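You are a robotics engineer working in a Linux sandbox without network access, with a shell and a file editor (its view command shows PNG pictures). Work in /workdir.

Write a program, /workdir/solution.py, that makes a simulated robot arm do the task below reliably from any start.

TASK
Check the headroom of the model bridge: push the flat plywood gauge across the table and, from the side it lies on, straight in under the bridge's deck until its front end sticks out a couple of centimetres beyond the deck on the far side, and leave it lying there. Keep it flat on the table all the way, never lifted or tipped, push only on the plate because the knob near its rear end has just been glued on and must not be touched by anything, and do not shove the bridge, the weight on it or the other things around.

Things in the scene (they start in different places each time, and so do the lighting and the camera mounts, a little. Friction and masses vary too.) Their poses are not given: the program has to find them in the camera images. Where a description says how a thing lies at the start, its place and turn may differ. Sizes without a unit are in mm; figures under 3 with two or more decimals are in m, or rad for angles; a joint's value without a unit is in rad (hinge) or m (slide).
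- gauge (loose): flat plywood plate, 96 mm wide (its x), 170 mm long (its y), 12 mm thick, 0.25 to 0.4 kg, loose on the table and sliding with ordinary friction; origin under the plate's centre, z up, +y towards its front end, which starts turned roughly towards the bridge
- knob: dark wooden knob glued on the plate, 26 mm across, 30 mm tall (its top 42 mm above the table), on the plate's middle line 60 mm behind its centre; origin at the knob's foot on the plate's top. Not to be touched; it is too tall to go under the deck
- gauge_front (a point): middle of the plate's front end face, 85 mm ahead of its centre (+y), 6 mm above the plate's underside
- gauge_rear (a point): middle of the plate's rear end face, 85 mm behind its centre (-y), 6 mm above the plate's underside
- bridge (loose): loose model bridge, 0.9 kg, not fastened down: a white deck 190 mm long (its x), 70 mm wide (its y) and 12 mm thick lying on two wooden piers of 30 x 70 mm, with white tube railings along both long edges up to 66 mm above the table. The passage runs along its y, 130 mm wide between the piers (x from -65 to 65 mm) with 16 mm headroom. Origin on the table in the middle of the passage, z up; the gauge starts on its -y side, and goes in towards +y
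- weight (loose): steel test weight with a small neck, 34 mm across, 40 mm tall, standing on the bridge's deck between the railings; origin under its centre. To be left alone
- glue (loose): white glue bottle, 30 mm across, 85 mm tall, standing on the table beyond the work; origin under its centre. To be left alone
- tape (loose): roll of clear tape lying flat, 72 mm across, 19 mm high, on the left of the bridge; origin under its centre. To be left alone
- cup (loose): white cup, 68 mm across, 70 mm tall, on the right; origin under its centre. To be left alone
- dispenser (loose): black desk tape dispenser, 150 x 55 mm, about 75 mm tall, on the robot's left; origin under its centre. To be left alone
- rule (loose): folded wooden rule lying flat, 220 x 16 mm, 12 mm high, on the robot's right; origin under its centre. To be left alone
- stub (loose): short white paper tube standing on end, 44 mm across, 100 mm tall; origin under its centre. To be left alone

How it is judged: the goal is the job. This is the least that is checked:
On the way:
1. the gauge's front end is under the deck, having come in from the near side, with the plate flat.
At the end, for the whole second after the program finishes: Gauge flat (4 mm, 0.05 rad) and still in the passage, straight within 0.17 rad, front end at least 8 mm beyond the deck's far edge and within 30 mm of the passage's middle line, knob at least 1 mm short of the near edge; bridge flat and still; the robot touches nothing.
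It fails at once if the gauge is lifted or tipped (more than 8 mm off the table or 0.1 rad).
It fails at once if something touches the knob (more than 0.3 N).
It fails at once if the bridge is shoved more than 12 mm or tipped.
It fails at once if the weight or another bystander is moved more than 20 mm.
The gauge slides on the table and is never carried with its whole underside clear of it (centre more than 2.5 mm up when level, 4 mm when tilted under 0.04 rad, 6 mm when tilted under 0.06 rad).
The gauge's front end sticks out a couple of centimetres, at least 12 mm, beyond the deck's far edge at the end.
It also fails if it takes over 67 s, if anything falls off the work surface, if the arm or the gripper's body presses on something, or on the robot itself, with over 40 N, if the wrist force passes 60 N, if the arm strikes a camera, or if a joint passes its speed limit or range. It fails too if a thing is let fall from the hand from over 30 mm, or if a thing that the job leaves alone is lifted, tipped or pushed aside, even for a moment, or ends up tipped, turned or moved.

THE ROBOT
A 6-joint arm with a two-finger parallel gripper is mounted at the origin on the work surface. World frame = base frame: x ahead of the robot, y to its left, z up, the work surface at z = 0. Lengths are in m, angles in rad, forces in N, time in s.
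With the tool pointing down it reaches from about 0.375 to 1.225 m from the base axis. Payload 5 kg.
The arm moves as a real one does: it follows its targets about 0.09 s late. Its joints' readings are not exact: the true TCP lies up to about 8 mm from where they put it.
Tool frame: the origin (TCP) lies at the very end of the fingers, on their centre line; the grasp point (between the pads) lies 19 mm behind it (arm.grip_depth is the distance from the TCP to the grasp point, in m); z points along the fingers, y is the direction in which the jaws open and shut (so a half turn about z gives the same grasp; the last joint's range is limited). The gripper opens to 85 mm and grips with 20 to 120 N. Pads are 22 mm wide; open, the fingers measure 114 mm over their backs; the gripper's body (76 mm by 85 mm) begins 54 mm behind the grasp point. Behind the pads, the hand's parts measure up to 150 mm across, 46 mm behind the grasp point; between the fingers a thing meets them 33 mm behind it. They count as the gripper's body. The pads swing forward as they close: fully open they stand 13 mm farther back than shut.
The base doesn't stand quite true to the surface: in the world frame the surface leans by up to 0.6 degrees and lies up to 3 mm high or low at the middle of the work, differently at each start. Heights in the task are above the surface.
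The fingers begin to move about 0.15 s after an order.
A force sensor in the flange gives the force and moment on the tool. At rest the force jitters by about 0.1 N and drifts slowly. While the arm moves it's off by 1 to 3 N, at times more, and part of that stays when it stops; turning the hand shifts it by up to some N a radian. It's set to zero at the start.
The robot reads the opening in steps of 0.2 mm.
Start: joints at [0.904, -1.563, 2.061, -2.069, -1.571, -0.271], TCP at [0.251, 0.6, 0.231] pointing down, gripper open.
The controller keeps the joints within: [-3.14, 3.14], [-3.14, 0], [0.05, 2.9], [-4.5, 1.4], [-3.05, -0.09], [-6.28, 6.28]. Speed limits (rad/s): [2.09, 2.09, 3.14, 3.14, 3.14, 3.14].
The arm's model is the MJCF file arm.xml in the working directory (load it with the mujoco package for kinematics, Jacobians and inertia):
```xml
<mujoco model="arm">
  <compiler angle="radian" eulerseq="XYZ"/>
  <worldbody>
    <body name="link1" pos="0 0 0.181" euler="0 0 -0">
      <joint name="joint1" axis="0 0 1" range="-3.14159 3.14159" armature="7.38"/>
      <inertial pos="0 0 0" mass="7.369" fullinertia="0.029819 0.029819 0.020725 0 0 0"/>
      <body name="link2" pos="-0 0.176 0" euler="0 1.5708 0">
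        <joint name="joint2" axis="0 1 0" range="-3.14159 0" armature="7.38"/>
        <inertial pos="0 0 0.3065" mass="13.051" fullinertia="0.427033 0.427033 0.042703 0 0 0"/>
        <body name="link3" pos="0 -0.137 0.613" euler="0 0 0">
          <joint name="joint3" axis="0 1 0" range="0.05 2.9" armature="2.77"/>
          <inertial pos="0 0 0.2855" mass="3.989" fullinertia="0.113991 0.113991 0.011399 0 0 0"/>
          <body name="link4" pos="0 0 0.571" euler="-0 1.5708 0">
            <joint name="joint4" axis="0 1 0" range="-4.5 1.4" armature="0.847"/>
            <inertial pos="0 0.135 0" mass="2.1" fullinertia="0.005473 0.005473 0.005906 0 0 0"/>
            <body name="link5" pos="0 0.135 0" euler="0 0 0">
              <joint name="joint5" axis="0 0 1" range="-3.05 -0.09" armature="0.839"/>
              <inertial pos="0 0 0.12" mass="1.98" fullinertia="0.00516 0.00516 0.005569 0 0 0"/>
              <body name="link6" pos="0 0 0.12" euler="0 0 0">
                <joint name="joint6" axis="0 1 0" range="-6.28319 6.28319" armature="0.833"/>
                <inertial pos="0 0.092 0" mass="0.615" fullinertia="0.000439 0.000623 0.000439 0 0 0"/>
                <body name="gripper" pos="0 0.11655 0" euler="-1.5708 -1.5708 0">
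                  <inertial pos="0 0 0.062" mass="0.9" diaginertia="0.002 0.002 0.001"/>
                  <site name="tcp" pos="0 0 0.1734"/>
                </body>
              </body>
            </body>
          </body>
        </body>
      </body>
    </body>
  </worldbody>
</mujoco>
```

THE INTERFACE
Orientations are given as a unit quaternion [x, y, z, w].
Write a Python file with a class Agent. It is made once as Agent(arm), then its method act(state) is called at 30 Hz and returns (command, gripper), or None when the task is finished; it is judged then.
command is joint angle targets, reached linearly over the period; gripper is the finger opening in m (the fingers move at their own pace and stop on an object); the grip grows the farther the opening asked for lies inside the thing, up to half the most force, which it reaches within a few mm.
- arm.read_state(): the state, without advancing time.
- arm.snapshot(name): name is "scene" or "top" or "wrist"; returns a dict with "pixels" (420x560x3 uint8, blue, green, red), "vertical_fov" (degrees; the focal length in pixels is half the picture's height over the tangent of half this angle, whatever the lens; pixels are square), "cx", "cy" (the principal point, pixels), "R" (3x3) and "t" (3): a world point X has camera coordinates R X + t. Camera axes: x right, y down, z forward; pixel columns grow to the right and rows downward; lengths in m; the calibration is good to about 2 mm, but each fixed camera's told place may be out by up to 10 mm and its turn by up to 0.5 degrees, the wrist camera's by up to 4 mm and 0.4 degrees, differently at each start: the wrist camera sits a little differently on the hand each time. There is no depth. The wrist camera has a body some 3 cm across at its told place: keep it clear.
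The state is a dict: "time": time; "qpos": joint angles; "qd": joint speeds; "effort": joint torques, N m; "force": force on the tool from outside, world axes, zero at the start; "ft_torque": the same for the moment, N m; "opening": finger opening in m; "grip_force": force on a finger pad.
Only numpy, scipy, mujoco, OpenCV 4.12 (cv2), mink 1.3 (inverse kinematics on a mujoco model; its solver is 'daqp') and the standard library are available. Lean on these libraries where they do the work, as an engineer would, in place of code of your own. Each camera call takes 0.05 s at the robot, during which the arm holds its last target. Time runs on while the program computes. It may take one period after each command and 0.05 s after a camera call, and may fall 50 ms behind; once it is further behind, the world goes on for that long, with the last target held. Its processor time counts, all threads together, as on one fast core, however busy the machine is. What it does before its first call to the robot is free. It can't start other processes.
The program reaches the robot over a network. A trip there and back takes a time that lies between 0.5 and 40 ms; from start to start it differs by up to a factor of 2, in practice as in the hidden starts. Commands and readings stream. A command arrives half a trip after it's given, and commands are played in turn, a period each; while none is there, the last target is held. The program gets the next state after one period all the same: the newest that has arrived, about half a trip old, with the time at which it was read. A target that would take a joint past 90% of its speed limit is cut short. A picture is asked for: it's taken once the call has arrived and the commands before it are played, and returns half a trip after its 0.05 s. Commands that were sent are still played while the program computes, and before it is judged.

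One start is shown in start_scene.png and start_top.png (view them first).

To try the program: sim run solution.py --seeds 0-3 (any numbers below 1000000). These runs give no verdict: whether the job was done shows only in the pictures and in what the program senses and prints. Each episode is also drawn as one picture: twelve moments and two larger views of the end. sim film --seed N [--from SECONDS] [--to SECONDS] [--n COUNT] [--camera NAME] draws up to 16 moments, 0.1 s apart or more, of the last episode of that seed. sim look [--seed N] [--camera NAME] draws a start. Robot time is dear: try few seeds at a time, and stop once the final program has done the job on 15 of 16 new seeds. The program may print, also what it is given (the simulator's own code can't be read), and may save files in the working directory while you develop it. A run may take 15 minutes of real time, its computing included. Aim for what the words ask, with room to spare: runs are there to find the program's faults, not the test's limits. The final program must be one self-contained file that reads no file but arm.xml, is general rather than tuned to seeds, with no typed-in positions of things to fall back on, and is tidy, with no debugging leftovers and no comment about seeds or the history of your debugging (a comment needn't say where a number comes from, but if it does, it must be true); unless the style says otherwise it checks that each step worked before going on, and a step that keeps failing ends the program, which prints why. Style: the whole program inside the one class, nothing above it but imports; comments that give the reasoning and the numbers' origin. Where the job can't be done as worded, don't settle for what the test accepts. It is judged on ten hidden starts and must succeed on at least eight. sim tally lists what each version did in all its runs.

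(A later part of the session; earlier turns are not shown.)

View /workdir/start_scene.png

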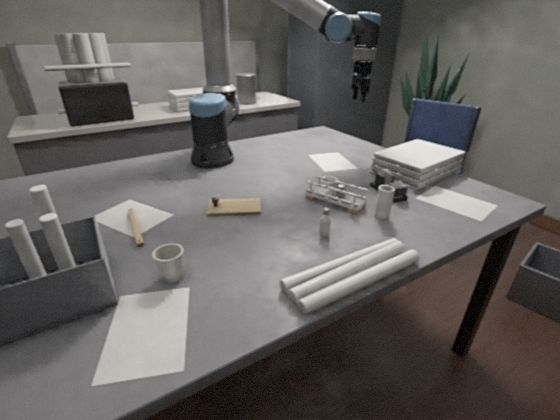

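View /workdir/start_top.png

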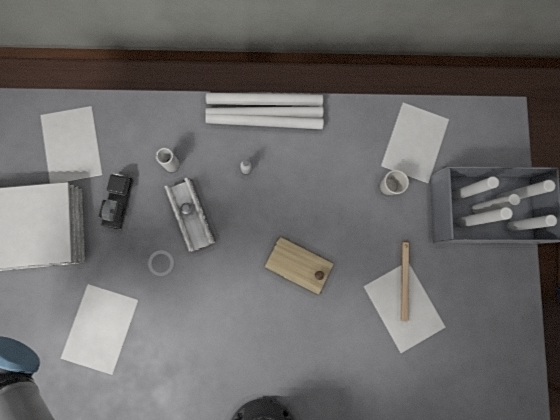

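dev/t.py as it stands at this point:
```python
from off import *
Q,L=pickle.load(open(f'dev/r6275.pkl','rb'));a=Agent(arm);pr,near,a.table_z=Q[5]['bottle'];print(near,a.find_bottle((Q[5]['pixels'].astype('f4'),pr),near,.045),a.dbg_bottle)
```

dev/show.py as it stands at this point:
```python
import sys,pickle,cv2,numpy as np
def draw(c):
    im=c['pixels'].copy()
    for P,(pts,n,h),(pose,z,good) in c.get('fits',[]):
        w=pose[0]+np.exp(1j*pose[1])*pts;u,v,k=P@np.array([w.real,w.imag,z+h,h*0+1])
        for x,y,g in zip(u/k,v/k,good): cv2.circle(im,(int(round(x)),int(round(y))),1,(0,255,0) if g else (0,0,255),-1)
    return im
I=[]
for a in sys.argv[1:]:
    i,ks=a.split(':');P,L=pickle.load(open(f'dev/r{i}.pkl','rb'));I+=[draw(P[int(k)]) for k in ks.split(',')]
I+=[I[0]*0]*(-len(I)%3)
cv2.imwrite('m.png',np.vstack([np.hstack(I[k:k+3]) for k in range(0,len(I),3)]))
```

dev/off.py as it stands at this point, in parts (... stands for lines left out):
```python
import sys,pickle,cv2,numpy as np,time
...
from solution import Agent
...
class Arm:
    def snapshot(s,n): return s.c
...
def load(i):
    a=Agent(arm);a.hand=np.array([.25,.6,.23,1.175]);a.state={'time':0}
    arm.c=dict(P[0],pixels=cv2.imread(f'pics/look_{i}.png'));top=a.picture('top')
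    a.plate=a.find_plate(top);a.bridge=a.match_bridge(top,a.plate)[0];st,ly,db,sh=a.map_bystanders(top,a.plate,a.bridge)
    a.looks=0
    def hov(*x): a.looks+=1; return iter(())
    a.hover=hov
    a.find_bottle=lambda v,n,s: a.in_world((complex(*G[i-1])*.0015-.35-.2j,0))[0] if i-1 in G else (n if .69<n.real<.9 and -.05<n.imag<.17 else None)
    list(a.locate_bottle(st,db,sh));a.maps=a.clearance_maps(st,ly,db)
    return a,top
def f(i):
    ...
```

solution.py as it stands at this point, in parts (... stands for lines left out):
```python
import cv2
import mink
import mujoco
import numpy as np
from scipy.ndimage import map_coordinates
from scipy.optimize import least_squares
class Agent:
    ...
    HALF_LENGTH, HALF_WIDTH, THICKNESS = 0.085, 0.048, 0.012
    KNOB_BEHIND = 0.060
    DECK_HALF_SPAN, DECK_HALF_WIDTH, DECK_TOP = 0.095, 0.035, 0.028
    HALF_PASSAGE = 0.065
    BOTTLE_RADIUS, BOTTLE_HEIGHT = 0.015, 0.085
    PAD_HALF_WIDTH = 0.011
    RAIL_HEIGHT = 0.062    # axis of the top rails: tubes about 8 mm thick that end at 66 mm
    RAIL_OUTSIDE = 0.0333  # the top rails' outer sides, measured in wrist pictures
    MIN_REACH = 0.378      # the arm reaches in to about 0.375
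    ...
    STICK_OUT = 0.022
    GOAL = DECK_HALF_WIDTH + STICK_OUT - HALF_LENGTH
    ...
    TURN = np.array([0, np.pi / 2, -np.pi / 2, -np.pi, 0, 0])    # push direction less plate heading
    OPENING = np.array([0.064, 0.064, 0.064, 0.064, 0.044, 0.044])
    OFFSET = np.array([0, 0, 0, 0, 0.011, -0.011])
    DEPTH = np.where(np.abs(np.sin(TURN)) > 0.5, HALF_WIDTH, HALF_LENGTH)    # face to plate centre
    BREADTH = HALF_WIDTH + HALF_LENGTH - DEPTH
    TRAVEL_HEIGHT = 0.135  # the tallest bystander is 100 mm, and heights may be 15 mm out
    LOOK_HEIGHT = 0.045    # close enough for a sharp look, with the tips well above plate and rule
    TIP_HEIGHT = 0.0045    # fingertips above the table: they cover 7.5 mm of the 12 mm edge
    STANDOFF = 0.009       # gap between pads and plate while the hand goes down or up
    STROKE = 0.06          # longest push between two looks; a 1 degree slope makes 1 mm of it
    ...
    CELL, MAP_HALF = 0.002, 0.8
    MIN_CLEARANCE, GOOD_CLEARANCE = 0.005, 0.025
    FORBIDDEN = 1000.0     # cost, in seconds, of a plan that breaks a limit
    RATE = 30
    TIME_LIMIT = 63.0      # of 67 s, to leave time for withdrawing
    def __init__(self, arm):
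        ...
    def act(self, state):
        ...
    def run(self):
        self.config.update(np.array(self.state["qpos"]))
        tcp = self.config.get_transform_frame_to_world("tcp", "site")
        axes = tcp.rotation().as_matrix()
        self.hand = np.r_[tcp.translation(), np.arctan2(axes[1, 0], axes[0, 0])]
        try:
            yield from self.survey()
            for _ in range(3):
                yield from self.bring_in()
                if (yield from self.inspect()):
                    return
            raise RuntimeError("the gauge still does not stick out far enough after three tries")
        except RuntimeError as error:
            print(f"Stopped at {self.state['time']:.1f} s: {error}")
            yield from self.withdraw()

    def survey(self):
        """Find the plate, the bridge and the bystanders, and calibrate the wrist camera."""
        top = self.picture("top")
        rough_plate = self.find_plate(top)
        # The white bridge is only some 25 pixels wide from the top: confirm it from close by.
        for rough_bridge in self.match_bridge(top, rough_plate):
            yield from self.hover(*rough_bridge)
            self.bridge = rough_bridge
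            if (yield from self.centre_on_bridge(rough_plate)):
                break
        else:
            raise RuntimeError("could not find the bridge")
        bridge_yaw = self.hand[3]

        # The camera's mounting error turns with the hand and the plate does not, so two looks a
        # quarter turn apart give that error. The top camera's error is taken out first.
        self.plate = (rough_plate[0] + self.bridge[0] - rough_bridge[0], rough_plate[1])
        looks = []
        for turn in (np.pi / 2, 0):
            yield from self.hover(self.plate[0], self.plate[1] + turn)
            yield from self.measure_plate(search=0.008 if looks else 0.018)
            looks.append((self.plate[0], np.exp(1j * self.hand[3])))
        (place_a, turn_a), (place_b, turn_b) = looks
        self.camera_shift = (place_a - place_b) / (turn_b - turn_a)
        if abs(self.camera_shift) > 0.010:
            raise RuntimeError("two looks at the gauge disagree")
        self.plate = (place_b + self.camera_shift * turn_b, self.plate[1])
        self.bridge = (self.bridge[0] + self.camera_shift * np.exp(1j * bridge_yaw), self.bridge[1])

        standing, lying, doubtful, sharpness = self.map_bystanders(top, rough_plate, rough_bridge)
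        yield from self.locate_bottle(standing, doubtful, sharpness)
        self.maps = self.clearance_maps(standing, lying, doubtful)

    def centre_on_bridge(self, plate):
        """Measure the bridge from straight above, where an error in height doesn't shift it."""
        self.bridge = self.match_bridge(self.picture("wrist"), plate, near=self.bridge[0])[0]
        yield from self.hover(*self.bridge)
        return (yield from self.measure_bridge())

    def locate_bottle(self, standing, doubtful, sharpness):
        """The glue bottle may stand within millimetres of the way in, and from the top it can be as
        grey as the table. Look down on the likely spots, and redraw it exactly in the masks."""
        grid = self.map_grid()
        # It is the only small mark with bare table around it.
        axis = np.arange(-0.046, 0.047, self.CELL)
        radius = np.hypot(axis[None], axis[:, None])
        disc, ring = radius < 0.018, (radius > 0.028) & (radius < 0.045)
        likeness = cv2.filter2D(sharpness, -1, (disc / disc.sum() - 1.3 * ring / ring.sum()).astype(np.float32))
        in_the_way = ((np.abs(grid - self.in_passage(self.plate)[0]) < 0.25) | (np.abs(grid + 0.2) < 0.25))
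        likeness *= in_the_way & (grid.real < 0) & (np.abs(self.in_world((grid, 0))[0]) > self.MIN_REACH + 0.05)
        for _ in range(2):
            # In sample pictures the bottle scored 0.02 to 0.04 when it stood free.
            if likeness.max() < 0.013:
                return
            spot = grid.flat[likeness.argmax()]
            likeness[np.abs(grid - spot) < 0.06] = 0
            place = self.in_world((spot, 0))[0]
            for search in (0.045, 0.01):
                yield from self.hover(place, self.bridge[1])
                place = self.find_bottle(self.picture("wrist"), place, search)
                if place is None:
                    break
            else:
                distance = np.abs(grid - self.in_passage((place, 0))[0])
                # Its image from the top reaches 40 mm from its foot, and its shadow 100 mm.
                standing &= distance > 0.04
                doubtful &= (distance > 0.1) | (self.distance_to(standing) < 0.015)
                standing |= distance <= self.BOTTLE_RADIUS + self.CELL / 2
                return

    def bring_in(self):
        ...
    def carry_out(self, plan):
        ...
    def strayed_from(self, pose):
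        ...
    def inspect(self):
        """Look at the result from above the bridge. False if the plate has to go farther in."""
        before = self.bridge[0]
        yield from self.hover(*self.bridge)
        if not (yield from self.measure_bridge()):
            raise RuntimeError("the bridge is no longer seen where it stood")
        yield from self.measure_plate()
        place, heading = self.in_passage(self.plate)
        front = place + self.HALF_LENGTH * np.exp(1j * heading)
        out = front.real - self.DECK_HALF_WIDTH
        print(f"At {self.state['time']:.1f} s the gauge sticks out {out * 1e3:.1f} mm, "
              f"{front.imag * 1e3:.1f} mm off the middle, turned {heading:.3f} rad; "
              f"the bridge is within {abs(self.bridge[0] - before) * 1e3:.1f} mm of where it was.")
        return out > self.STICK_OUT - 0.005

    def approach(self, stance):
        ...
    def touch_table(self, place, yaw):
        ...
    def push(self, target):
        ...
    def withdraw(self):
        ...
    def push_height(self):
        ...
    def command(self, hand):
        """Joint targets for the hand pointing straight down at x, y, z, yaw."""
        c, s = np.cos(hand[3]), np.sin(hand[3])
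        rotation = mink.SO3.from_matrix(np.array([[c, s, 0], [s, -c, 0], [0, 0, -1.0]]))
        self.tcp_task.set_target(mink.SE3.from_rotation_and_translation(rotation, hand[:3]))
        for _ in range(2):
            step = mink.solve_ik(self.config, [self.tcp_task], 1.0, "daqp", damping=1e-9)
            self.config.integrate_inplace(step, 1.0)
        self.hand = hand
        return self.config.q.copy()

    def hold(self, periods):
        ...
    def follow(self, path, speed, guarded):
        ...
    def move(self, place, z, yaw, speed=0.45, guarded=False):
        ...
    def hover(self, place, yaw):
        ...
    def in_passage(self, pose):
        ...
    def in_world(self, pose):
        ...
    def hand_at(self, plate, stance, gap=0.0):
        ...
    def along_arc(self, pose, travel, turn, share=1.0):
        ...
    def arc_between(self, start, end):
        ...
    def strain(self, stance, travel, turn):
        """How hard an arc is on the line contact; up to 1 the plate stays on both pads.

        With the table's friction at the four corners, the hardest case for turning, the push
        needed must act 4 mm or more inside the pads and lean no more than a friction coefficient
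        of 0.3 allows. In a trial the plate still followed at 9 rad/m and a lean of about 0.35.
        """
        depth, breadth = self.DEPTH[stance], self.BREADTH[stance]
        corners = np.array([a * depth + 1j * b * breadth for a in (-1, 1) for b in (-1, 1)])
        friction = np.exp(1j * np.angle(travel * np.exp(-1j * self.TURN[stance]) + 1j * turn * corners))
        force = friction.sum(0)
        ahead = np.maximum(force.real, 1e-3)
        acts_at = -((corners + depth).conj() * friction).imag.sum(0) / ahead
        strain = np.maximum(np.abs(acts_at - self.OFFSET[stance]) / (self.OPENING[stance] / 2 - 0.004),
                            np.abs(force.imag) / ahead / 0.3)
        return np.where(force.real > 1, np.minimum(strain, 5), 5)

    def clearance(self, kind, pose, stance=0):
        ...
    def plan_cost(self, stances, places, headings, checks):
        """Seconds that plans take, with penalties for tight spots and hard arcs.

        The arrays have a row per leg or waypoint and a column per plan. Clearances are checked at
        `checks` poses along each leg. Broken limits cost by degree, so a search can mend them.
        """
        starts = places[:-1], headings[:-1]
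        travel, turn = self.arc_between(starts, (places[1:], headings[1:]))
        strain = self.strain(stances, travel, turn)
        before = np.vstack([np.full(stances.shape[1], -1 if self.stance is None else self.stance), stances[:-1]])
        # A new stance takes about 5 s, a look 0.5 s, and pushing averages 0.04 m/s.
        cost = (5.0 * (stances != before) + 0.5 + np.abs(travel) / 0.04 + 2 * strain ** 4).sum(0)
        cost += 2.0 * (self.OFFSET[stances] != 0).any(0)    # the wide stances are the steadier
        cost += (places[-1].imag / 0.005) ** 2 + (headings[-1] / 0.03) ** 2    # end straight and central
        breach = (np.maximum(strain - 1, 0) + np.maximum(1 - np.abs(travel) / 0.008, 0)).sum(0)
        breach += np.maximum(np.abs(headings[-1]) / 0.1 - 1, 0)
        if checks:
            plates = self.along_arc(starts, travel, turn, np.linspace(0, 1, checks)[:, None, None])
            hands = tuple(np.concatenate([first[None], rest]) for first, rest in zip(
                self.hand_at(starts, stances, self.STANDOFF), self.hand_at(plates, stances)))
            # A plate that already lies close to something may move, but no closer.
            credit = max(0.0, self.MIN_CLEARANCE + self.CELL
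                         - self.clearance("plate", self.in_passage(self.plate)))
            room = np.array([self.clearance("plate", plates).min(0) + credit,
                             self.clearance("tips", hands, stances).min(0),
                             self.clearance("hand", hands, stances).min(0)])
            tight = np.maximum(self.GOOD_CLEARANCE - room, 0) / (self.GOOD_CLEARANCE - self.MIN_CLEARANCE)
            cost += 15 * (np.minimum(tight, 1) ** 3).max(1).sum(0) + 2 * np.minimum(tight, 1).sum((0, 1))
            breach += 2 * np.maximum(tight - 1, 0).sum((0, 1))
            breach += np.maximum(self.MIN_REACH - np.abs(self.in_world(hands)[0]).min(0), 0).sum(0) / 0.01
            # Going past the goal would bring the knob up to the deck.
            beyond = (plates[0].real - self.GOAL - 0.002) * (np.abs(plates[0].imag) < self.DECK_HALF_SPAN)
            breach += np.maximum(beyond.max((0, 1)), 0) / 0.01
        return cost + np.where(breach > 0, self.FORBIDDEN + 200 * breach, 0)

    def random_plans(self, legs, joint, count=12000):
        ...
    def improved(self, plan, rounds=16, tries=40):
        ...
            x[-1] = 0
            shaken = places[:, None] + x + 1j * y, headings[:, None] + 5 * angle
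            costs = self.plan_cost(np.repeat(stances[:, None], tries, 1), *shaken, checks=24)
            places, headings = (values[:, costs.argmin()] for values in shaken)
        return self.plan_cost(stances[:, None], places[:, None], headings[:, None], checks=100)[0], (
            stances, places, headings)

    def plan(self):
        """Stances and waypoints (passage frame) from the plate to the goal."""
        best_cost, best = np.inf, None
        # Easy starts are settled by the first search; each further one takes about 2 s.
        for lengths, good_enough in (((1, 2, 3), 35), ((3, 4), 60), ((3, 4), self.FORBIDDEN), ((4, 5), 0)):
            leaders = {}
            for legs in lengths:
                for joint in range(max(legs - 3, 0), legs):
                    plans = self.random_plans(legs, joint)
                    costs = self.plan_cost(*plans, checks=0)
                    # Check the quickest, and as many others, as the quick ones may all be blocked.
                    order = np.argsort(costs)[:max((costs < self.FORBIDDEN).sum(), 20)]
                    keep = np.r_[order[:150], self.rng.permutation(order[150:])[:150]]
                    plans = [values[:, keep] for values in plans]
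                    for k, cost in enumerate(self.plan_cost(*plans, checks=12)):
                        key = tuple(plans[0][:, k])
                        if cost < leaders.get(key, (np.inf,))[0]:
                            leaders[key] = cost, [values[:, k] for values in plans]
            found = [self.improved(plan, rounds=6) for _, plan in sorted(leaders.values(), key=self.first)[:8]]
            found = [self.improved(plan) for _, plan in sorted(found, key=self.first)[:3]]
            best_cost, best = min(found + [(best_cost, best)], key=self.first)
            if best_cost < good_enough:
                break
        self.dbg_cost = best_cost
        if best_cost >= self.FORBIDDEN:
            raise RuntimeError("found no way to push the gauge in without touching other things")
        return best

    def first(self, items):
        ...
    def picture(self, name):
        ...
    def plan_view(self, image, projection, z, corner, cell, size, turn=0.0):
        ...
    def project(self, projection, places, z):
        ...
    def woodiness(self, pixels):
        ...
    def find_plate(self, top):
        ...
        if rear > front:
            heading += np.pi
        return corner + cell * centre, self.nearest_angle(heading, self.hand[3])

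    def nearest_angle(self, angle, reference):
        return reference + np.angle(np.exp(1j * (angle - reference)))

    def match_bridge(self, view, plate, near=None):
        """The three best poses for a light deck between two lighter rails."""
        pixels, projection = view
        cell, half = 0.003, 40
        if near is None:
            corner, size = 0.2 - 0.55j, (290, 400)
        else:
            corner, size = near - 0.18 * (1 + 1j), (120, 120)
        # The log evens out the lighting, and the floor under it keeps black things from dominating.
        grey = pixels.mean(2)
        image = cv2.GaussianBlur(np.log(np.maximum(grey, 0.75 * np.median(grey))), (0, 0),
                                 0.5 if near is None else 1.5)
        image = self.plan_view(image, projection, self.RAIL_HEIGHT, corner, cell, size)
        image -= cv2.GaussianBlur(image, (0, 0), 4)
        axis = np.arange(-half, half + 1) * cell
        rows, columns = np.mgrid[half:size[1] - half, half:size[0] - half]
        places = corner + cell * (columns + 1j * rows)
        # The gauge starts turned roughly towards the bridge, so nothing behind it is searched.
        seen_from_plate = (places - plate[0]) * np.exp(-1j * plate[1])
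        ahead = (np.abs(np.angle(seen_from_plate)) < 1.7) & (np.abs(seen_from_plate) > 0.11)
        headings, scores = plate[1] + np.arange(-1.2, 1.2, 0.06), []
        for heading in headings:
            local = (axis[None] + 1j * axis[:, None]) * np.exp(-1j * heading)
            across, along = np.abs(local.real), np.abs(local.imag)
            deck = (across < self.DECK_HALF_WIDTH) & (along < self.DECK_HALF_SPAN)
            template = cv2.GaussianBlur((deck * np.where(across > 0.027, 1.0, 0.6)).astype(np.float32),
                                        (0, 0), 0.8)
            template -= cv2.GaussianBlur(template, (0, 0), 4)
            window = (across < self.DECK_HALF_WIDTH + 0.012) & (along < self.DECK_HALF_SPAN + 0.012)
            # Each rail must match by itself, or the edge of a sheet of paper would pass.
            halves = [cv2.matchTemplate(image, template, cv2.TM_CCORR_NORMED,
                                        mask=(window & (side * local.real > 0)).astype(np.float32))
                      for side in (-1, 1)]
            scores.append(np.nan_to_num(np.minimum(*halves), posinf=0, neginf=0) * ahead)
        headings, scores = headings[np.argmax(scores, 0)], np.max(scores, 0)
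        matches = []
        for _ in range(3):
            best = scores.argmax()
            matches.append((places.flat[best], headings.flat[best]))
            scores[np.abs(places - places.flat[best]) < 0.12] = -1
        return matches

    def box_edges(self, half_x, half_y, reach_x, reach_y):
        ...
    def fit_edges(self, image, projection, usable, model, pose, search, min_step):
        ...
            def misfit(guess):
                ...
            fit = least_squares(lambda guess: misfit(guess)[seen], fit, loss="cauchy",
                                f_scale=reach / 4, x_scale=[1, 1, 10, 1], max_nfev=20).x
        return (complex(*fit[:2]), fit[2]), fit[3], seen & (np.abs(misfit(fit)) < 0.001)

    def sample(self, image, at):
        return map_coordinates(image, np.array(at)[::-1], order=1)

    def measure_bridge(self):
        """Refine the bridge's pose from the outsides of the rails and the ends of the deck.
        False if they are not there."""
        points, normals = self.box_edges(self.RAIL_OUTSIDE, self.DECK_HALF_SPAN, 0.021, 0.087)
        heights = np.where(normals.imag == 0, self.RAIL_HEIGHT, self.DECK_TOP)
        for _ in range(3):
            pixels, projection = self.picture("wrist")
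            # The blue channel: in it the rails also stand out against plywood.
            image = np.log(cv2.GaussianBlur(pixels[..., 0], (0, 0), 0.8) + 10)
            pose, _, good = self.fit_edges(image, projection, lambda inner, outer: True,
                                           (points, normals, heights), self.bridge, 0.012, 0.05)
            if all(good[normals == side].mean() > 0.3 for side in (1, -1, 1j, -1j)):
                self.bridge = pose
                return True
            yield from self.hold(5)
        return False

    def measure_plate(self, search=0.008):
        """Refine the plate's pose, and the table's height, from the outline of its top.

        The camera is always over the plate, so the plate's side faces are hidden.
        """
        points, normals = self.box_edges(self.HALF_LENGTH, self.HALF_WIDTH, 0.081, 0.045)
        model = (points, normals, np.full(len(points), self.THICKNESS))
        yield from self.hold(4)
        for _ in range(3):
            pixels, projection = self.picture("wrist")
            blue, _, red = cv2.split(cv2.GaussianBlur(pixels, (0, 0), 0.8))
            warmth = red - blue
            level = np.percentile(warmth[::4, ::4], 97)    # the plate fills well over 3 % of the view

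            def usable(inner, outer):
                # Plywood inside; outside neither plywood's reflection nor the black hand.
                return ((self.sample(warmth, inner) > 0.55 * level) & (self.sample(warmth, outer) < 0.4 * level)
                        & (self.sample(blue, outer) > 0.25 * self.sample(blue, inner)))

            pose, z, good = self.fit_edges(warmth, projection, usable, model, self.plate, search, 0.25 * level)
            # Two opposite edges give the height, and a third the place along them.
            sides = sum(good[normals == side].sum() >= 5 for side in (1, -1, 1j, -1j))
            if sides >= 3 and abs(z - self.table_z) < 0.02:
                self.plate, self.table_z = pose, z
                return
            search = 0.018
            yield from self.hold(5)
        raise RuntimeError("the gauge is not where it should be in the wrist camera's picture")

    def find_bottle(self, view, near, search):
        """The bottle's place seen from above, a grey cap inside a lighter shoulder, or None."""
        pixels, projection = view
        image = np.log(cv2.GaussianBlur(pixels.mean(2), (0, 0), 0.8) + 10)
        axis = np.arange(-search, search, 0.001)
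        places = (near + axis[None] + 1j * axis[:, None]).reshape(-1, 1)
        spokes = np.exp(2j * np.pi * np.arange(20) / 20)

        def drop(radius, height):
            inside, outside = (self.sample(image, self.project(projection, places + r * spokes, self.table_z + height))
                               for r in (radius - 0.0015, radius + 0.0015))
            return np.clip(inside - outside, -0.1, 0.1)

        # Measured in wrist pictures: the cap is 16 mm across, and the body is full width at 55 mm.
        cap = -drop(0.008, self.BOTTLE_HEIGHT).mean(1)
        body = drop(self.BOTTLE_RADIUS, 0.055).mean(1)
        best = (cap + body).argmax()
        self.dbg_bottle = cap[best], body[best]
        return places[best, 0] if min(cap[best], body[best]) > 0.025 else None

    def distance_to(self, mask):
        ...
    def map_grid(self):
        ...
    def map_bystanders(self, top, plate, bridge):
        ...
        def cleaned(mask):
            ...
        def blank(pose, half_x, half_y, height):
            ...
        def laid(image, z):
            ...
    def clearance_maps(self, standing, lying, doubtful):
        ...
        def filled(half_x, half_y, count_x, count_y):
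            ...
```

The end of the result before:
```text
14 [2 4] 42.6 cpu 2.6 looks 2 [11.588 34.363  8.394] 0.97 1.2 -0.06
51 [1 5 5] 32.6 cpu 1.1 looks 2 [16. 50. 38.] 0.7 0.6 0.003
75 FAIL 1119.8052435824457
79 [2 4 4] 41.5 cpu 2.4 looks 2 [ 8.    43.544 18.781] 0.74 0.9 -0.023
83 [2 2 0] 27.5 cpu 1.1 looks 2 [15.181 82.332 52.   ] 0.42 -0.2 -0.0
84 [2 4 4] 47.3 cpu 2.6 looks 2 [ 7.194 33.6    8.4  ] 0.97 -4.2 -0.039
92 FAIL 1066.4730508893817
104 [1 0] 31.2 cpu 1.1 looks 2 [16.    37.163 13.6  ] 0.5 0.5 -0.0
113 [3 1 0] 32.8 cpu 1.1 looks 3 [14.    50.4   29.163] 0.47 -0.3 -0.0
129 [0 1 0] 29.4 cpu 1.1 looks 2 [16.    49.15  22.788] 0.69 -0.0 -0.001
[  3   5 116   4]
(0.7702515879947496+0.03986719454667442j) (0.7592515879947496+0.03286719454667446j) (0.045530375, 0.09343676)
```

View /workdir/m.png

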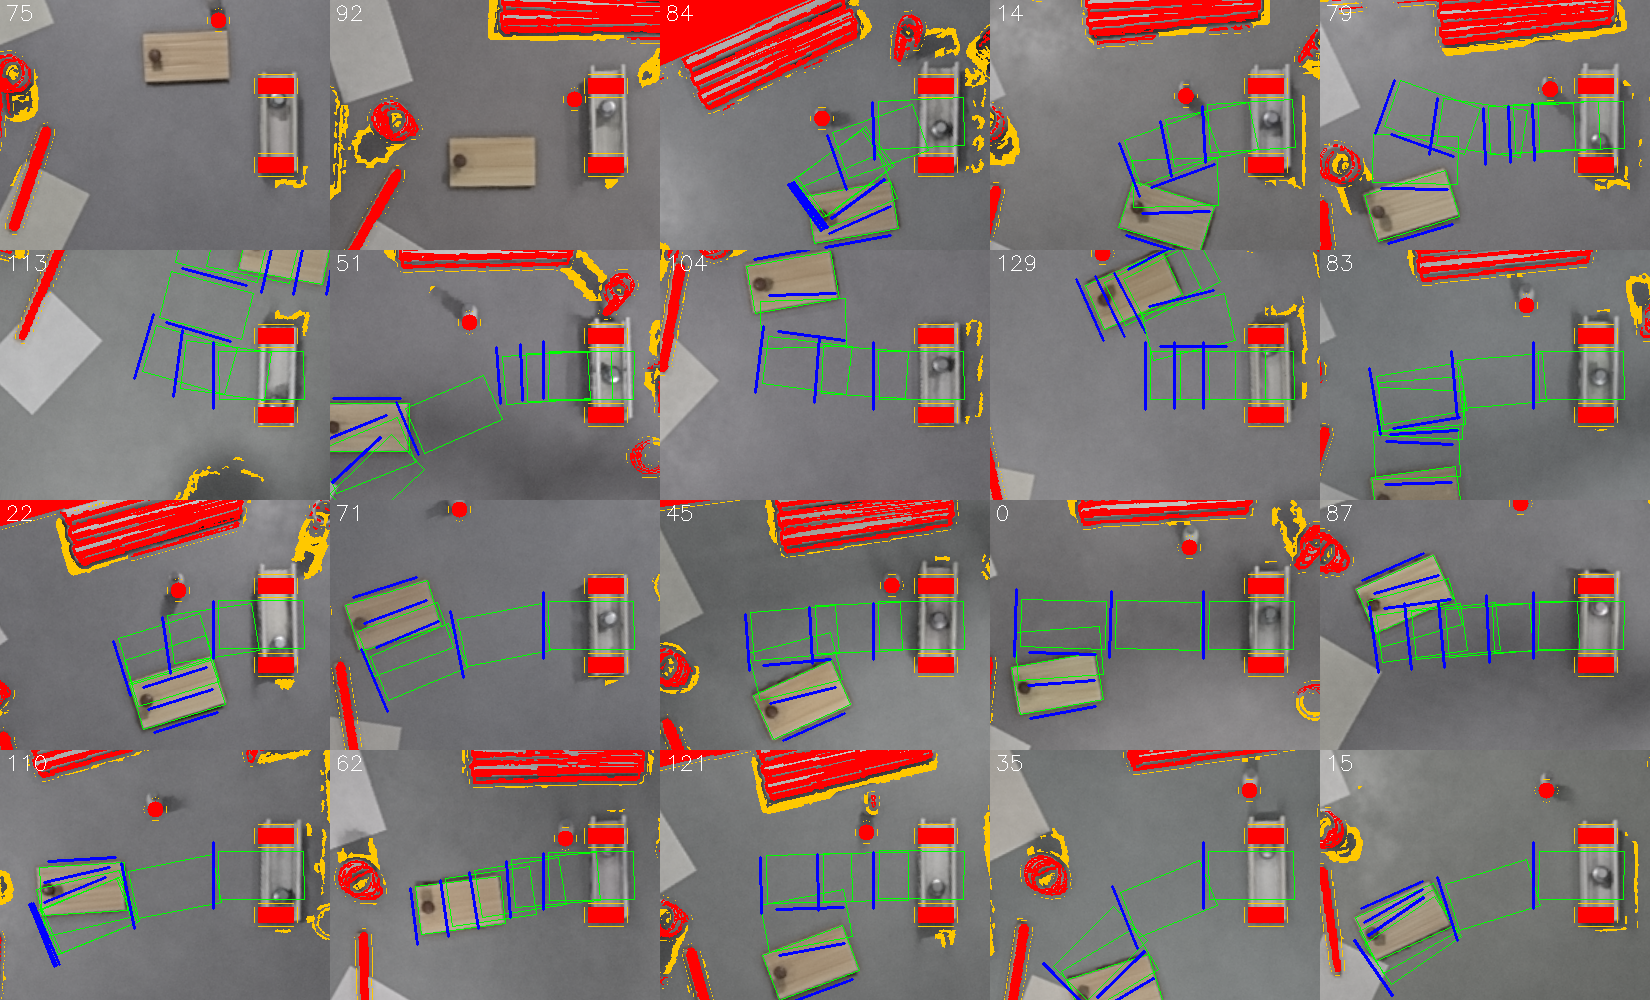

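```bash
cd /workdir; python - <<'E'
s=open('solution.py').read()
def rep(a,b):
    global s
    assert s.count(a)==1,a
    s=s.replace(a,b)
rep("            for search in (0.045, 0.01):","            # The spot may be the tip of its shadow, so search wide and then look again from above.\n            for search in (0.07, 0.01):")
rep("axis = np.arange(-search, search, 0.001)","axis = np.linspace(-search, search, 90)")
open('solution.py','w').write(s)
E
cat solution.py dev/tail.py > dev/dbg.py; sim run dev/dbg.py --seeds 75,92,84,54
```

```text
seed 75: ran (10.09 s, 0.26 s of it while the program computed)
  peaks (forces smoothed over 0.04 s; joint_speed as a share of its limit): {'wrist_N': 1.75, 'joint_speed': 0.44}
  printed:
     t3.2 d -1.1 10.3 0.007 z 1.5 [45, 45, 0, 4] 
     t3.5 d -1.1 10.2 0.007 z 1.5 [45, 45, 0, 4] 
     t3.7 d -1.1 10.4 0.007 z 1.5 [46, 45, 0, 4] 
     t5.7 d 6.1 7.2 -0.030 z 34.4 [32, 5, 1, 0] 
     t5.9 d 0.0 0.0 0.000 z 0.0 [0, 0, 0, 0] 
     t6.1 d 0.0 0.0 0.000 z 0.0 [0, 0, 0, 0] 
     t8.1 d -1.9 3.9 0.090 z 22.0 [1, 55, 15, 0] 
     t8.3 d 65.4 -85.1 0.090 z 243.9 [0, 55, 15, 0] 
     t8.6 d -5.9 9.2 0.090 z 8.8 [2, 55, 15, 0] 
    Stopped at 8.8 s: could not find the bridge
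    id 1305 shift 0j touch {}
seed 92: ran (29.5 s, 0.47 s of it while the program computed)
  peaks (forces smoothed over 0.04 s; joint_speed as a share of its limit): {'wrist_N': 10.65, 'joint_speed': 0.65}
  printed:
     t3.4 d -0.5 -14.0 -0.012 z 7.1 [58, 58, 15, 15] 
     t5.1 d 4.1 1.8 0.008 z 6.3 [31, 25, 54, 55] 
     t6.9 d 1.1 -2.4 -0.000 z 6.4 [31, 19, 54, 55] 
    bottle (0.558+0.047j) (0.5947+0.037j) [0.041 0.047]
    bottle (0.595+0.037j) (0.6007+0.0366j) [0.041 0.035]
    t8.8 plan [2 0] [-0.233+0.072j -0.216+0.j    -0.028-0.j   ] [ 0.02   0.001 -0.   ]
     t11.2 d 0.0 -0.0 0.000 z 6.0 [31, 24, 55, 55] 
     t14.8 d -0.3 0.2 -0.003 z 5.5 [29, 19, 55, 0] 
     t16.0 d 0.2 -0.2 -0.005 z 6.1 [31, 21, 49, 0] gap 0.2 0.1
     t16.9 d -0.0 -0.2 -0.005 z 6.7 [31, 21, 49, 0] gap 0.2 0.2
     t20.3 d -0.6 0.1 0.001 z 6.5 [0, 27, 34, 34] 
     t21.2 d -0.1 0.2 0.000 z 6.1 [0, 15, 29, 29] 
     t22.7 d -0.3 -0.2 -0.003 z 6.1 [0, 14, 31, 32] gap -0.3 0.1
     t23.8 d 0.0 -0.3 -0.003 z 6.2 [0, 14, 31, 32] gap -0.3 0.1
     t24.9 d -0.0 -0.3 -0.004 z 6.2 [0, 13, 31, 32] gap -0.3 0.1
     t26.0 d 0.0 -0.4 -0.005 z 6.3 [0, 13, 23, 24] gap -0.3 0.2
     t27.9 d 0.3 -0.1 0.000 z 6.4 [58, 58, 15, 15] 
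     t28.1 d 1.0 -0.3 0.003 z 7.5 [31, 19, 27, 27] 
    At 28.1 s the gauge sticks out 22.7 mm, -1.0 mm off the middle, turned -0.003 rad; the bridge is within 0.3 mm of where it was.
    id 473 shift (-1.8+0.7j) touch {0.064: -0.006469150417260332}
seed 84: ran (10.32 s, 1.3 s of it while the program computed)
  peaks (forces smoothed over 0.04 s; joint_speed as a share of its limit): {'wrist_N': 1.69, 'joint_speed': 0.67}
  printed:
     t3.1 d 2.0 6.5 -0.011 z 7.2 [51, 58, 14, 14] 
     t4.6 d 4.1 2.8 -0.012 z 6.7 [31, 31, 55, 55] 
     t6.4 d -2.2 2.2 -0.001 z 6.5 [31, 27, 55, 55] 
    bottle (0.738+0.036j) (0.7417+0.0388j) [0.1   0.065]
    bottle (0.742+0.039j) (0.7427+0.039j) [0.095 0.076]
    Stopped at 8.0 s: found no way to push the gauge in without touching other things
    id 7577 shift (2.2-0j) touch {}
seed 54: ran (31.29 s, 0.47 s of it while the program computed)
  peaks (forces smoothed over 0.04 s; joint_speed as a share of its limit): {'wrist_N': 8.16, 'joint_speed': 0.74}
  printed:
     t3.2 d 0.3 -9.9 -0.026 z 2.3 [58, 58, 15, 15] 
     t4.8 d 1.3 5.7 -0.038 z 1.9 [31, 31, 55, 55] 
     t6.5 d 2.6 2.2 -0.000 z 1.7 [31, 26, 55, 55] 
    bottle (0.737+0j) (0.7443+0.0013j) [0.1  0.08]
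    bottle (0.744+0.001j) (0.7442+0.0009j) [0.1   0.087]
    t8.4 plan [2 0 0] [-0.259+0.148j -0.252+0.01j  -0.191+0.002j -0.028+0.j   ] [-0.192  0.003 -0.007 -0.002]
     t11.1 d -0.4 -0.6 0.000 z 1.7 [31, 26, 55, 55] 
     t14.2 d -0.2 0.1 -0.001 z 1.3 [30, 21, 55, 0] 
     t15.7 d -0.4 -0.1 -0.004 z 1.3 [31, 20, 51, 55] gap -0.4 0.1
     t16.8 d 0.0 -0.2 -0.004 z 1.4 [31, 21, 50, 55] gap -0.4 0.1
     t17.8 d -0.0 -0.2 -0.004 z 1.6 [31, 22, 50, 55] gap -0.4 0.1
     t21.2 d -0.2 -0.7 -0.000 z 1.4 [0, 31, 34, 34] 
     t22.1 d -0.1 0.0 -0.000 z 1.1 [0, 31, 29, 29] 
     t23.3 d -0.6 -0.3 -0.003 z 1.2 [0, 24, 32, 32] gap -0.6 0.0
     t24.1 d 0.0 -0.3 -0.003 z 1.2 [0, 23, 32, 32] gap -0.6 0.1
     t25.3 d -0.0 -0.4 -0.003 z 1.4 [0, 23, 32, 32] gap -0.6 -0.0
     t26.5 d -0.0 -0.3 -0.003 z 1.6 [0, 25, 32, 32] gap -0.6 -0.0
     t27.8 d -0.0 -0.4 -0.004 z 1.8 [0, 25, 24, 25] gap -0.6 0.0
     t29.7 d 0.2 -0.0 0.000 z 2.4 [58, 58, 15, 15] 
     t29.9 d 1.3 -0.1 0.000 z 2.6 [31, 23, 26, 27] 
    At 29.9 s the gauge sticks out 23.0 mm, -0.9 mm off the middle, turned -0.006 rad; the bridge is within 0.2 mm of where it was.
    id 7601 shift (-0.2-2.4j) touch {0.064: -0.004469150417260333}
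seed 54 drawn, picture: /workdir/pics/film_13_54.png
seed 75 drawn, picture: /workdir/pics/film_13_75.png
seed 84 drawn, picture: /workdir/pics/film_13_84.png
seed 92 drawn, picture: /workdir/pics/film_13_92.png
4 run
```

```bash
cd /workdir; python dev/show.py 1305:0,1,2 473:5,6,0 7577:0,6 7601:6
```

View /workdir/m.png

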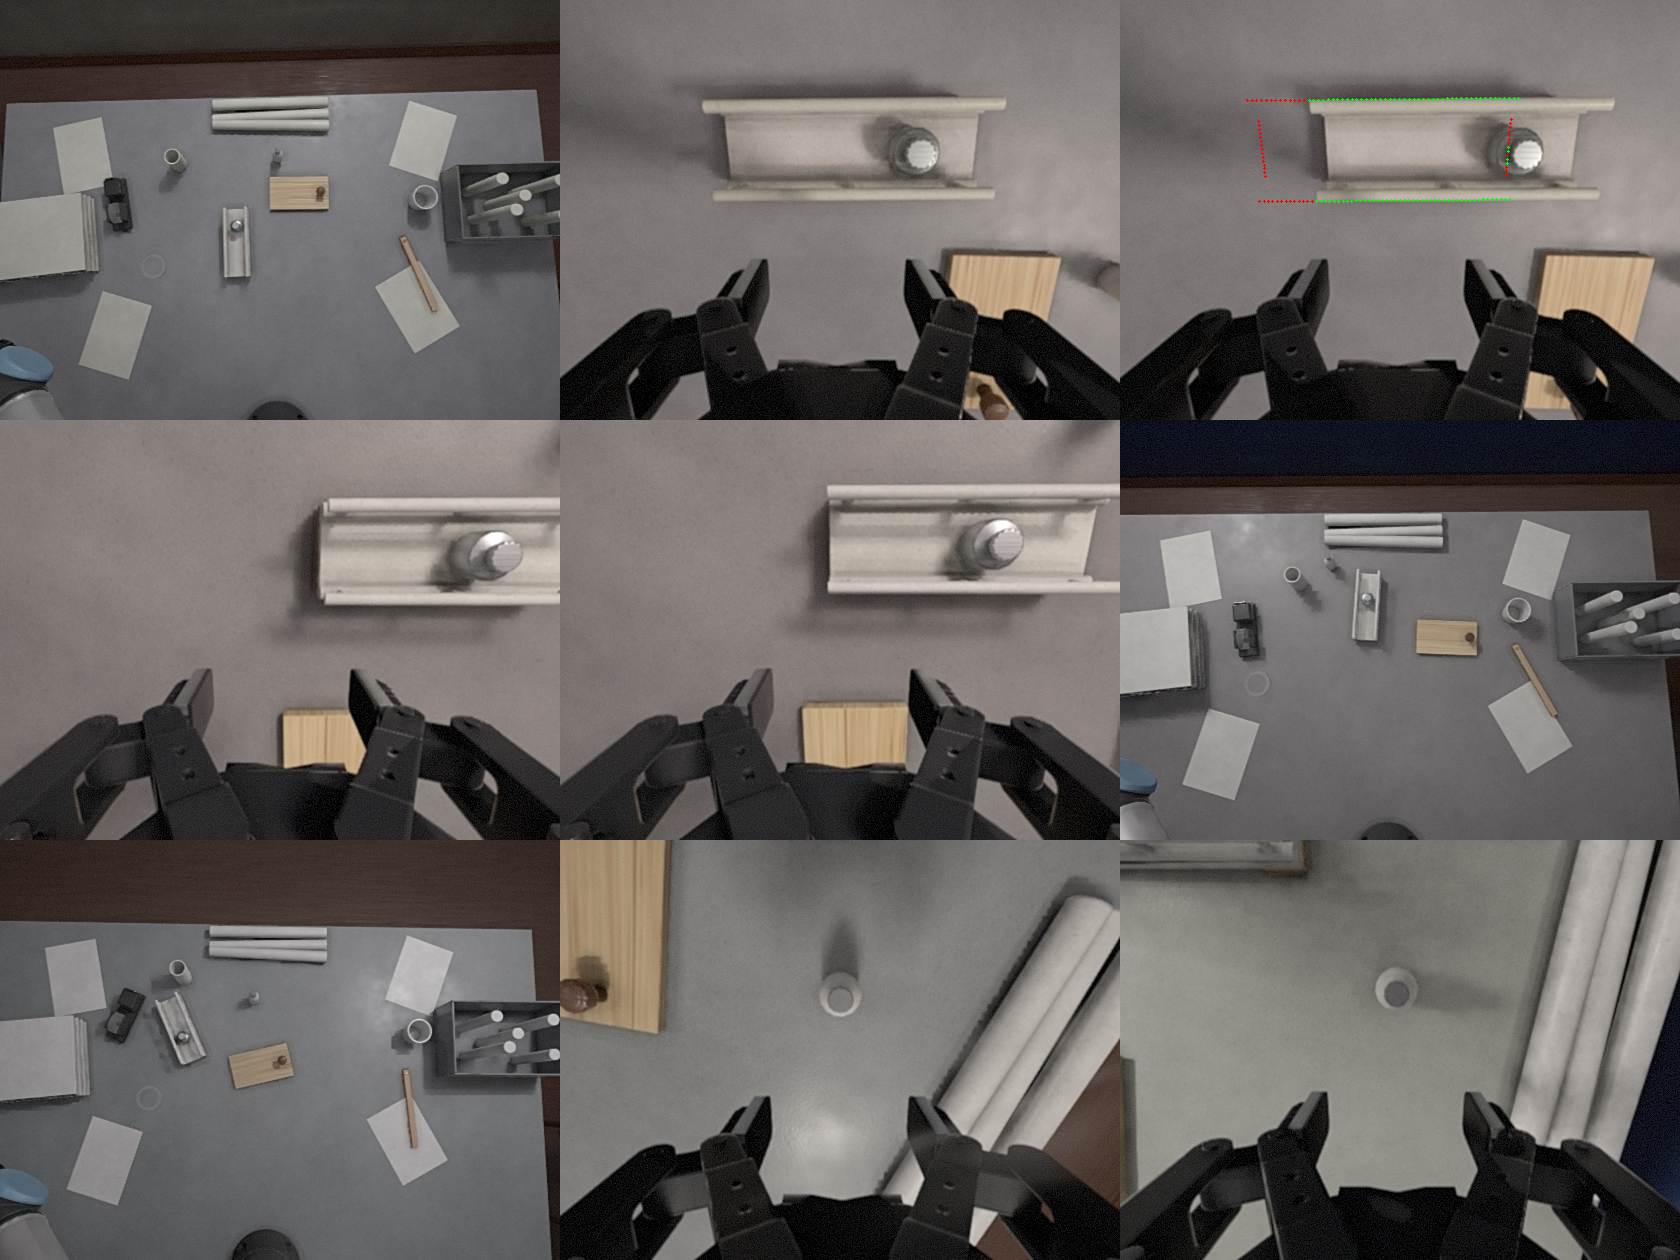

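```bash
cd /workdir; python - <<'E'
s=open('solution.py').read()
def rep(a,b):
    global s
    assert s.count(a)==1,a
    s=s.replace(a,b)
def span(a,b,new):
    global s
    i=s.index(a);j=s.index(b,i) if b else len(s)
    s=s[:i]+new+s[j:]
span("            yield from self.hover(*rough_bridge)","                break\n        else:\n            raise RuntimeError(\"could not",'''            self.bridge = rough_bridge
            if (yield from self.measure_bridge()):
''')
span("    def centre_on_bridge","    def locate_bottle","")
rep('''        yield from self.hover(*self.bridge)
        if not (yield from self.measure_bridge()):''','''        if not (yield from self.measure_bridge()):''')
span("    def match_bridge","        # The log evens out",'''    def match_bridge(self, top, plate):
        """The three best poses for a light deck between two lighter rails."""
        pixels, projection = top
        corner, cell, size, half = 0.2 - 0.55j, 0.003, (290, 400), 40    # the table within easy reach
''')
rep('''(0, 0),
                                 0.5 if near is None else 1.5)''','(0, 0), 0.5)')
span("    def measure_bridge","    def measure_plate",'''    def measure_bridge(self):
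        """Refine the bridge's pose from the outsides of the rails and the ends of the deck, seen
        from above so that an error in height doesn't shift it. False if they are not there."""
        points, normals = self.box_edges(self.RAIL_OUTSIDE, self.DECK_HALF_SPAN, 0.021, 0.087)
        heights = np.where(normals.imag == 0, self.RAIL_HEIGHT, self.DECK_TOP)
        sides = [normals == side for side in (1, -1, 1j, -1j)]
        origin, heading = self.bridge
        # Glare on the table can hide a white edge; it moves when the camera does.
        for aside in (0, 0.035, -0.035):
            yield from self.hover(origin + 1j * aside * np.exp(1j * heading), heading)
            pixels, projection = self.picture("wrist")
            image = np.log(cv2.GaussianBlur(pixels.mean(2), (0, 0), 0.8) + 10)

            # The top camera's pose may be 30 mm out: try a grid of poses for one with all four edges.
            axis = np.arange(-0.036, 0.037, 0.003)
            x, y, turns = (values.ravel() for values in np.meshgrid(axis, axis, np.arange(-0.12, 0.13, 0.03)))
            places, headings = origin + x + 1j * y, heading + turns
            contrast = []
            for side in sides:
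                few = np.flatnonzero(side)[::side.sum() // 7]
                inside, outside = (self.sample(image, self.project(
                    projection, places[:, None] + np.exp(1j * headings)[:, None] * (points + step * normals)[few],
                    self.table_z + heights[few])) for step in (-0.004, 0.004))
                contrast.append(np.tanh((inside - outside) / 0.2).mean(1))
            best = (np.mean(contrast, 0) + np.min(contrast, 0)).argmax()

            pose, z, good = self.fit_edges(image, projection, lambda inner, outer: True, (points, normals, heights),
                                           (places[best], headings[best]), 0.008, 0.04)
            if all(good[side].mean() > 0.4 for side in sides) and abs(z) < 0.02:
                self.bridge = pose
                return True
        return False

''')
rep("for search in (0.07, 0.01):","for search, contrast in ((0.07, 0.025), (0.01, 0.05)):")
rep('self.picture("wrist"), place, search)','self.picture("wrist"), place, search, contrast)')
rep("def find_bottle(self, view, near, search):",'def find_bottle(self, view, near, search, contrast):')
rep('''a grey cap inside a lighter shoulder, or None."""''','''a grey cap inside a lighter shoulder, or None.

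        From right above, both rims showed a `contrast` of 0.07 to 0.1, and other things up to 0.04.
        """''')
rep("        best = (cap + body).argmax()\n",'''        local = self.in_passage((places[:, 0], 0))[0]
        on_bridge = (np.abs(local.real) < self.DECK_HALF_WIDTH + 0.01) & (np.abs(local.imag) < self.DECK_HALF_SPAN + 0.01)
        best = np.where(on_bridge, -1, cap + body).argmax()
''')
rep("min(cap[best], body[best]) > 0.025","min(cap[best], body[best]) > contrast")
rep("        for _ in range(2):\n            # In sample","        for _ in range(3):\n            # In sample")
open('solution.py','w').write(s)
E
cat > dev/t.py <<'E'
from off import *
for i in (1305,473,7577,7601,9525,6275):
    Q,L=pickle.load(open(f'dev/r{i}.pkl','rb'));a=Agent(arm);a.hand=np.array([0,0,0,1.2]);arm.c=Q[0];top=a.picture('top');rp=a.find_plate(top);a.bridge=rb=a.match_bridge(top,rp)[0]
    a.hover=lambda *x:iter(());arm.c=Q[1];t=time.process_time()
    try: next(a.measure_bridge())
    except StopIteration as e: print(i,e.value,np.array(a.bridge)-rb,Q[2]['fits'][0][2][0][0]-a.bridge[0],time.process_time()-t)
    if i==7577:
        a.plate=(Q[4]['fits'][0][2][0][0]+.0022*np.exp(1j*Q[4]['fits'][0][2][0][1]),Q[4]['fits'][0][2][0][1]);a.bridge=(a.bridge[0]+.0022*np.exp(1j*a.bridge[1]),a.bridge[1])
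        st,ly,db,sh=a.map_bystanders(top,rp,rb);a.find_bottle=lambda *x:.7427+.039j;list(a.locate_bottle(st,db,sh));a.maps=a.clearance_maps(st,ly,db)
        print(a.in_passage(a.plate),a.in_passage((.7427+.039j,0)));pickle.dump((a.plate,a.bridge,a.maps),open('dev/s84.pkl','wb'))
        for k in range(6):
            try: print(a.plan(),a.dbg_cost)
            except RuntimeError: print(a.dbg_cost)
E
OMP_NUM_THREADS=1 python dev/t.py
```

```text
1305 True [0.01 -0.j 0.007+0.j] (-0.04997863254477025-0.0006149287920288599j) 0.13273489000000005
473 True [ 0.017-0.01j -0.014+0.j  ] (5.6402778478070736e-05-0.00047296868829790895j) 0.11300576100000015
7577 True [ 0.005+0.002j -0.011+0.j   ] (-6.709960871054133e-05+0.00017890900231529172j) 0.11943228000000072
((-0.1688155339720895+0.18354729449319512j), -0.18235154862418224) ((-0.2234800579932611-0.0014034541118256028j), -1.9851132256559374)
1083.5807959658455
1091.3584677150682
1086.565224241665
1092.7663728305022
(array([2, 4]), array([-0.169+0.184j, -0.181+0.114j, -0.028-0.004j]), array([-0.182, -0.759, -0.094])) 65.13077642736161
1092.6461234908347
7601 True [-0.002+0.004j -0.026+0.j   ] (-2.413291639014048e-05-4.478280880121366e-05j) 0.11572294999999855
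9525 True [ 0.012-0.01j -0.014+0.j  ] (1.267976041230412e-05-0.00038043325690799434j) 0.11113534999999786
6275 True [ 0.016+0.002j -0.03 +0.j   ] (-3.1044924052259226e-05+0.0002673964545218954j) 0.11299108000000047
```

```bash
cd /workdir; python - <<'E'
s=open('solution.py').read()
def rep(a,b):
    global s
    assert s.count(a)==1,a
    s=s.replace(a,b)
def span(a,b,new):
    global s
    i=s.index(a);j=s.index(b,i) if b else len(s)
    s=s[:i]+new+s[j:]
span("        needed must act 4 mm","        \"\"\"\n        depth, breadth",'''        needed must act between the pads and lean no more than a friction coefficient of 0.36
        allows. That is the hardest arc tried (9 rad/m from the rear), and the plate followed it.
''')
rep("(self.OPENING[stance] / 2 - 0.004)","(self.OPENING[stance] / 2)");rep("/ ahead / 0.3)","/ ahead / 0.36)")
rep("2 * strain ** 4","5 * strain ** 4")
rep("    def plan(self):",'''    def subdivided(self, plan):
        """The same plan with a waypoint added in the middle of each leg on the rear face."""
        stances, places, headings = plan
        legs = np.flatnonzero(self.TURN[stances] == 0)
        starts = places[legs], headings[legs]
        middles = self.along_arc(starts, *self.arc_between(starts, (places[legs + 1], headings[legs + 1])), 0.5)
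        return (np.insert(stances, legs, stances[legs]), np.insert(places, legs + 1, middles[0]),
                np.insert(headings, legs + 1, middles[1]))

    def plan(self):''')
rep('''            best_cost, best = min(found +''','''            # A tight way in gains from more waypoints and a longer search.
            if min(found, key=self.first)[0] > 30:
                found += [self.improved(self.subdivided(plan), rounds=50) for _, plan in found]
            best_cost, best = min(found +''')
rep("each further one takes about 2 s.","each further one takes a second or two.")
open('solution.py','w').write(s)
E
cat > dev/t.py <<'E'
from off import *
a=Agent(arm);a.plate,a.bridge,a.maps=pickle.load(open('dev/s84.pkl','rb'))
for k in range(8):
    t=time.process_time()
    try: print(*a.plan(),a.dbg_cost,time.process_time()-t)
    except RuntimeError: print(a.dbg_cost,time.process_time()-t)
E
OMP_NUM_THREADS=1 python dev/t.py; sed -i 's/lambda v,n,s: a.in_w/lambda v,n,s,c: a.in_w/' dev/off.py;  OMP_NUM_THREADS=1 python dev/off.py; cat solution.py dev/tail.py > dev/dbg.py; sim run dev/dbg.py --seeds 75,84,14 | grep -v ' d -\?0\.[0-9] -\?0\.[0-9] '
```

```text
1077.8064341460806 14.061880358
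[3 3 4 4] [-0.169+0.184j -0.311+0.233j -0.333+0.246j -0.189+0.157j -0.028-0.004j] [-0.182 -0.461 -0.413 -1.016 -0.055] 67.82872494025824 14.255150042999999
[1 2 4 4] [-0.169+0.184j -0.155+0.244j -0.213+0.143j -0.142+0.071j -0.028-0.004j] [-0.182 -0.548 -0.714 -0.614 -0.056] 71.58917090670778 10.113361307999998
[3 1 1 4 4] [-0.169+0.184j -0.328+0.21j  -0.323+0.219j -0.303+0.249j -0.194+0.151j -0.028-0.003j] [-0.182 -0.479 -0.468 -0.516 -0.969 -0.055] 75.14623241239676 13.509750488999998
[1 2 4] [-0.169+0.184j -0.137+0.27j  -0.187+0.126j -0.028-0.003j] [-0.182 -0.148 -0.851 -0.075] 72.78212430190328 9.519159881999997
[3 4 4 4 4 4 4] [-0.169+0.184j -0.3  +0.206j -0.289+0.197j -0.274+0.191j -0.233+0.165j -0.202+0.145j -0.12 +0.048j -0.028-0.005j] [-0.182 -0.572 -0.556 -0.587 -0.703 -0.844 -0.48  -0.068] 73.37182781731951 10.597018656000003
1078.913764888581 14.236071491999994
[1 2 4] [-0.169+0.184j -0.135+0.268j -0.202+0.192j -0.028-0.004j] [-0.182 -0.561 -1.134 -0.079] 70.19641404643677 9.84162809099999
14 [2 2 4] 42.5 cpu 6.0 looks 2 [11.588 34.363  8.394] 0.7 2.2 -0.055
51 [1 5 5 5 5] 33.2 cpu 3.1 looks 2 [14.    36.    35.181] 0.51 -0.3 -0.001
75 FAIL 1119.5839479891563
79 [2 4 4] 41.7 cpu 6.7 looks 2 [ 8.    45.544 20.375] 0.64 2.7 -0.025
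83 [2 0 0] 27.1 cpu 1.1 looks 2 [16.    82.332 52.   ] 0.39 0.1 -0.004
84 [2 4 4] 49.7 cpu 6.1 looks 2 [ 5.6 36.4 11.2] 0.88 -4.8 -0.033
92 FAIL 1064.3403355279167
104 [4 1 0] 30.9 cpu 3.0 looks 2 [16.    56.332 31.575] 0.4 0.3 -0.002
113 [3 1 0 0] 33.3 cpu 2.8 looks 3 [16.    53.588 30.757] 0.38 0.2 0.002
129 [3 3 0 0] 30.1 cpu 3.0 looks 2 [14.    75.15  49.544] 0.59 0.4 0.001
[  3   5 104  12   4]
seed 75: ran (45.63 s, 1.48 s of it while the program computed)
  peaks (forces smoothed over 0.04 s; joint_speed as a share of its limit): {'wrist_N': 12.61, 'joint_speed': 0.63}
  printed:
     t4.3 d -7.9 3.3 -0.022 z 2.8 [31, 31, 55, 55] 
     t6.1 d -1.4 4.5 0.000 z 2.7 [31, 27, 55, 55] 
    bottle (0.75-0.016j) (0.7807-0.0201j) [0.091 0.028]
    bottle (0.781-0.02j) (0.7808-0.0206j) [0.099 0.075]
    t7.6 plan [2 3 4 4] [-0.183-0.138j -0.185-0.158j -0.338-0.191j -0.206-0.061j -0.028-0.j   ] [-0.029  0.068  0.871  0.494 -0.   ]
     t44.1 d 0.1 -3.0 0.001 z 1.8 [57, 53, 15, 15] 
    At 44.3 s the gauge sticks out 22.8 mm, -1.1 mm off the middle, turned -0.002 rad; the bridge is within 0.1 mm of where it was.
    id 1305 shift (2.9-1.5j) touch {0.064: -0.006602483750593665, 0.044: -0.0009898695976660612}
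seed 84: ran (36.88 s, 2.08 s of it while the program computed)
  peaks (forces smoothed over 0.04 s; joint_speed as a share of its limit): {'wrist_N': 9.19, 'joint_speed': 0.67}
  printed:
     t2.6 d 2.1 -0.2 -0.011 z 7.5 [54, 58, 14, 14] 
     t4.1 d 4.1 2.6 -0.013 z 6.7 [31, 31, 55, 55] 
     t5.9 d -2.2 2.2 -0.000 z 6.5 [31, 27, 55, 55] 
    bottle (0.738+0.036j) (0.7419+0.0387j) [0.099 0.066]
    bottle (0.742+0.039j) (0.7427+0.0388j) [0.097 0.076]
    t7.5 plan [0 2 4] [-0.169+0.184j -0.145+0.177j -0.167+0.087j -0.028-0.j   ] [-0.182 -0.128 -0.652 -0.1  ]
     t18.8 d 1.4 -0.0 0.001 z 6.5 [31, 31, 55, 55] 
    At 35.5 s the gauge sticks out 21.6 mm, -9.7 mm off the middle, turned -0.099 rad; the bridge is within 0.1 mm of where it was.
    id 7577 shift (2.2-0j) touch {0.064: -0.004869150417260328, 0.044: -0.0016565362643326973}
seed 14: ran (34.4 s, 1.37 s of it while the program computed)
  peaks (forces smoothed over 0.04 s; joint_speed as a share of its limit): {'wrist_N': 9.85, 'joint_speed': 0.66}
  printed:
     t2.6 d 1.7 -0.5 -0.001 z 6.4 [52, 58, 14, 15] 
     t4.6 d 4.4 -2.0 -0.001 z 4.9 [29, 30, 54, 6] 
     t6.3 d -2.2 1.7 0.000 z 4.9 [31, 2, 55, 22] 
    bottle (0.721+0.013j) (0.7292+0.0158j) [0.1   0.071]
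    bottle (0.729+0.016j) (0.7286+0.0144j) [0.1   0.071]
    t8.0 plan [2 2 4] [-0.207+0.185j -0.203+0.174j -0.188+0.031j -0.028+0.005j] [ 0.33   0.305 -0.201 -0.049]
    Stopped at 33.1 s: the gauge is not where it should be in the wrist camera's picture
    id 333 shift (2+0.3j) touch {0.064: -0.007535817083926997, 0.044: -0.0025898695976660367}
seed 14 drawn, picture: /workdir/pics/film_16_14.png
seed 75 drawn, picture: /workdir/pics/film_16_75.png
seed 84 drawn, picture: /workdir/pics/film_16_84.png
3 run
```

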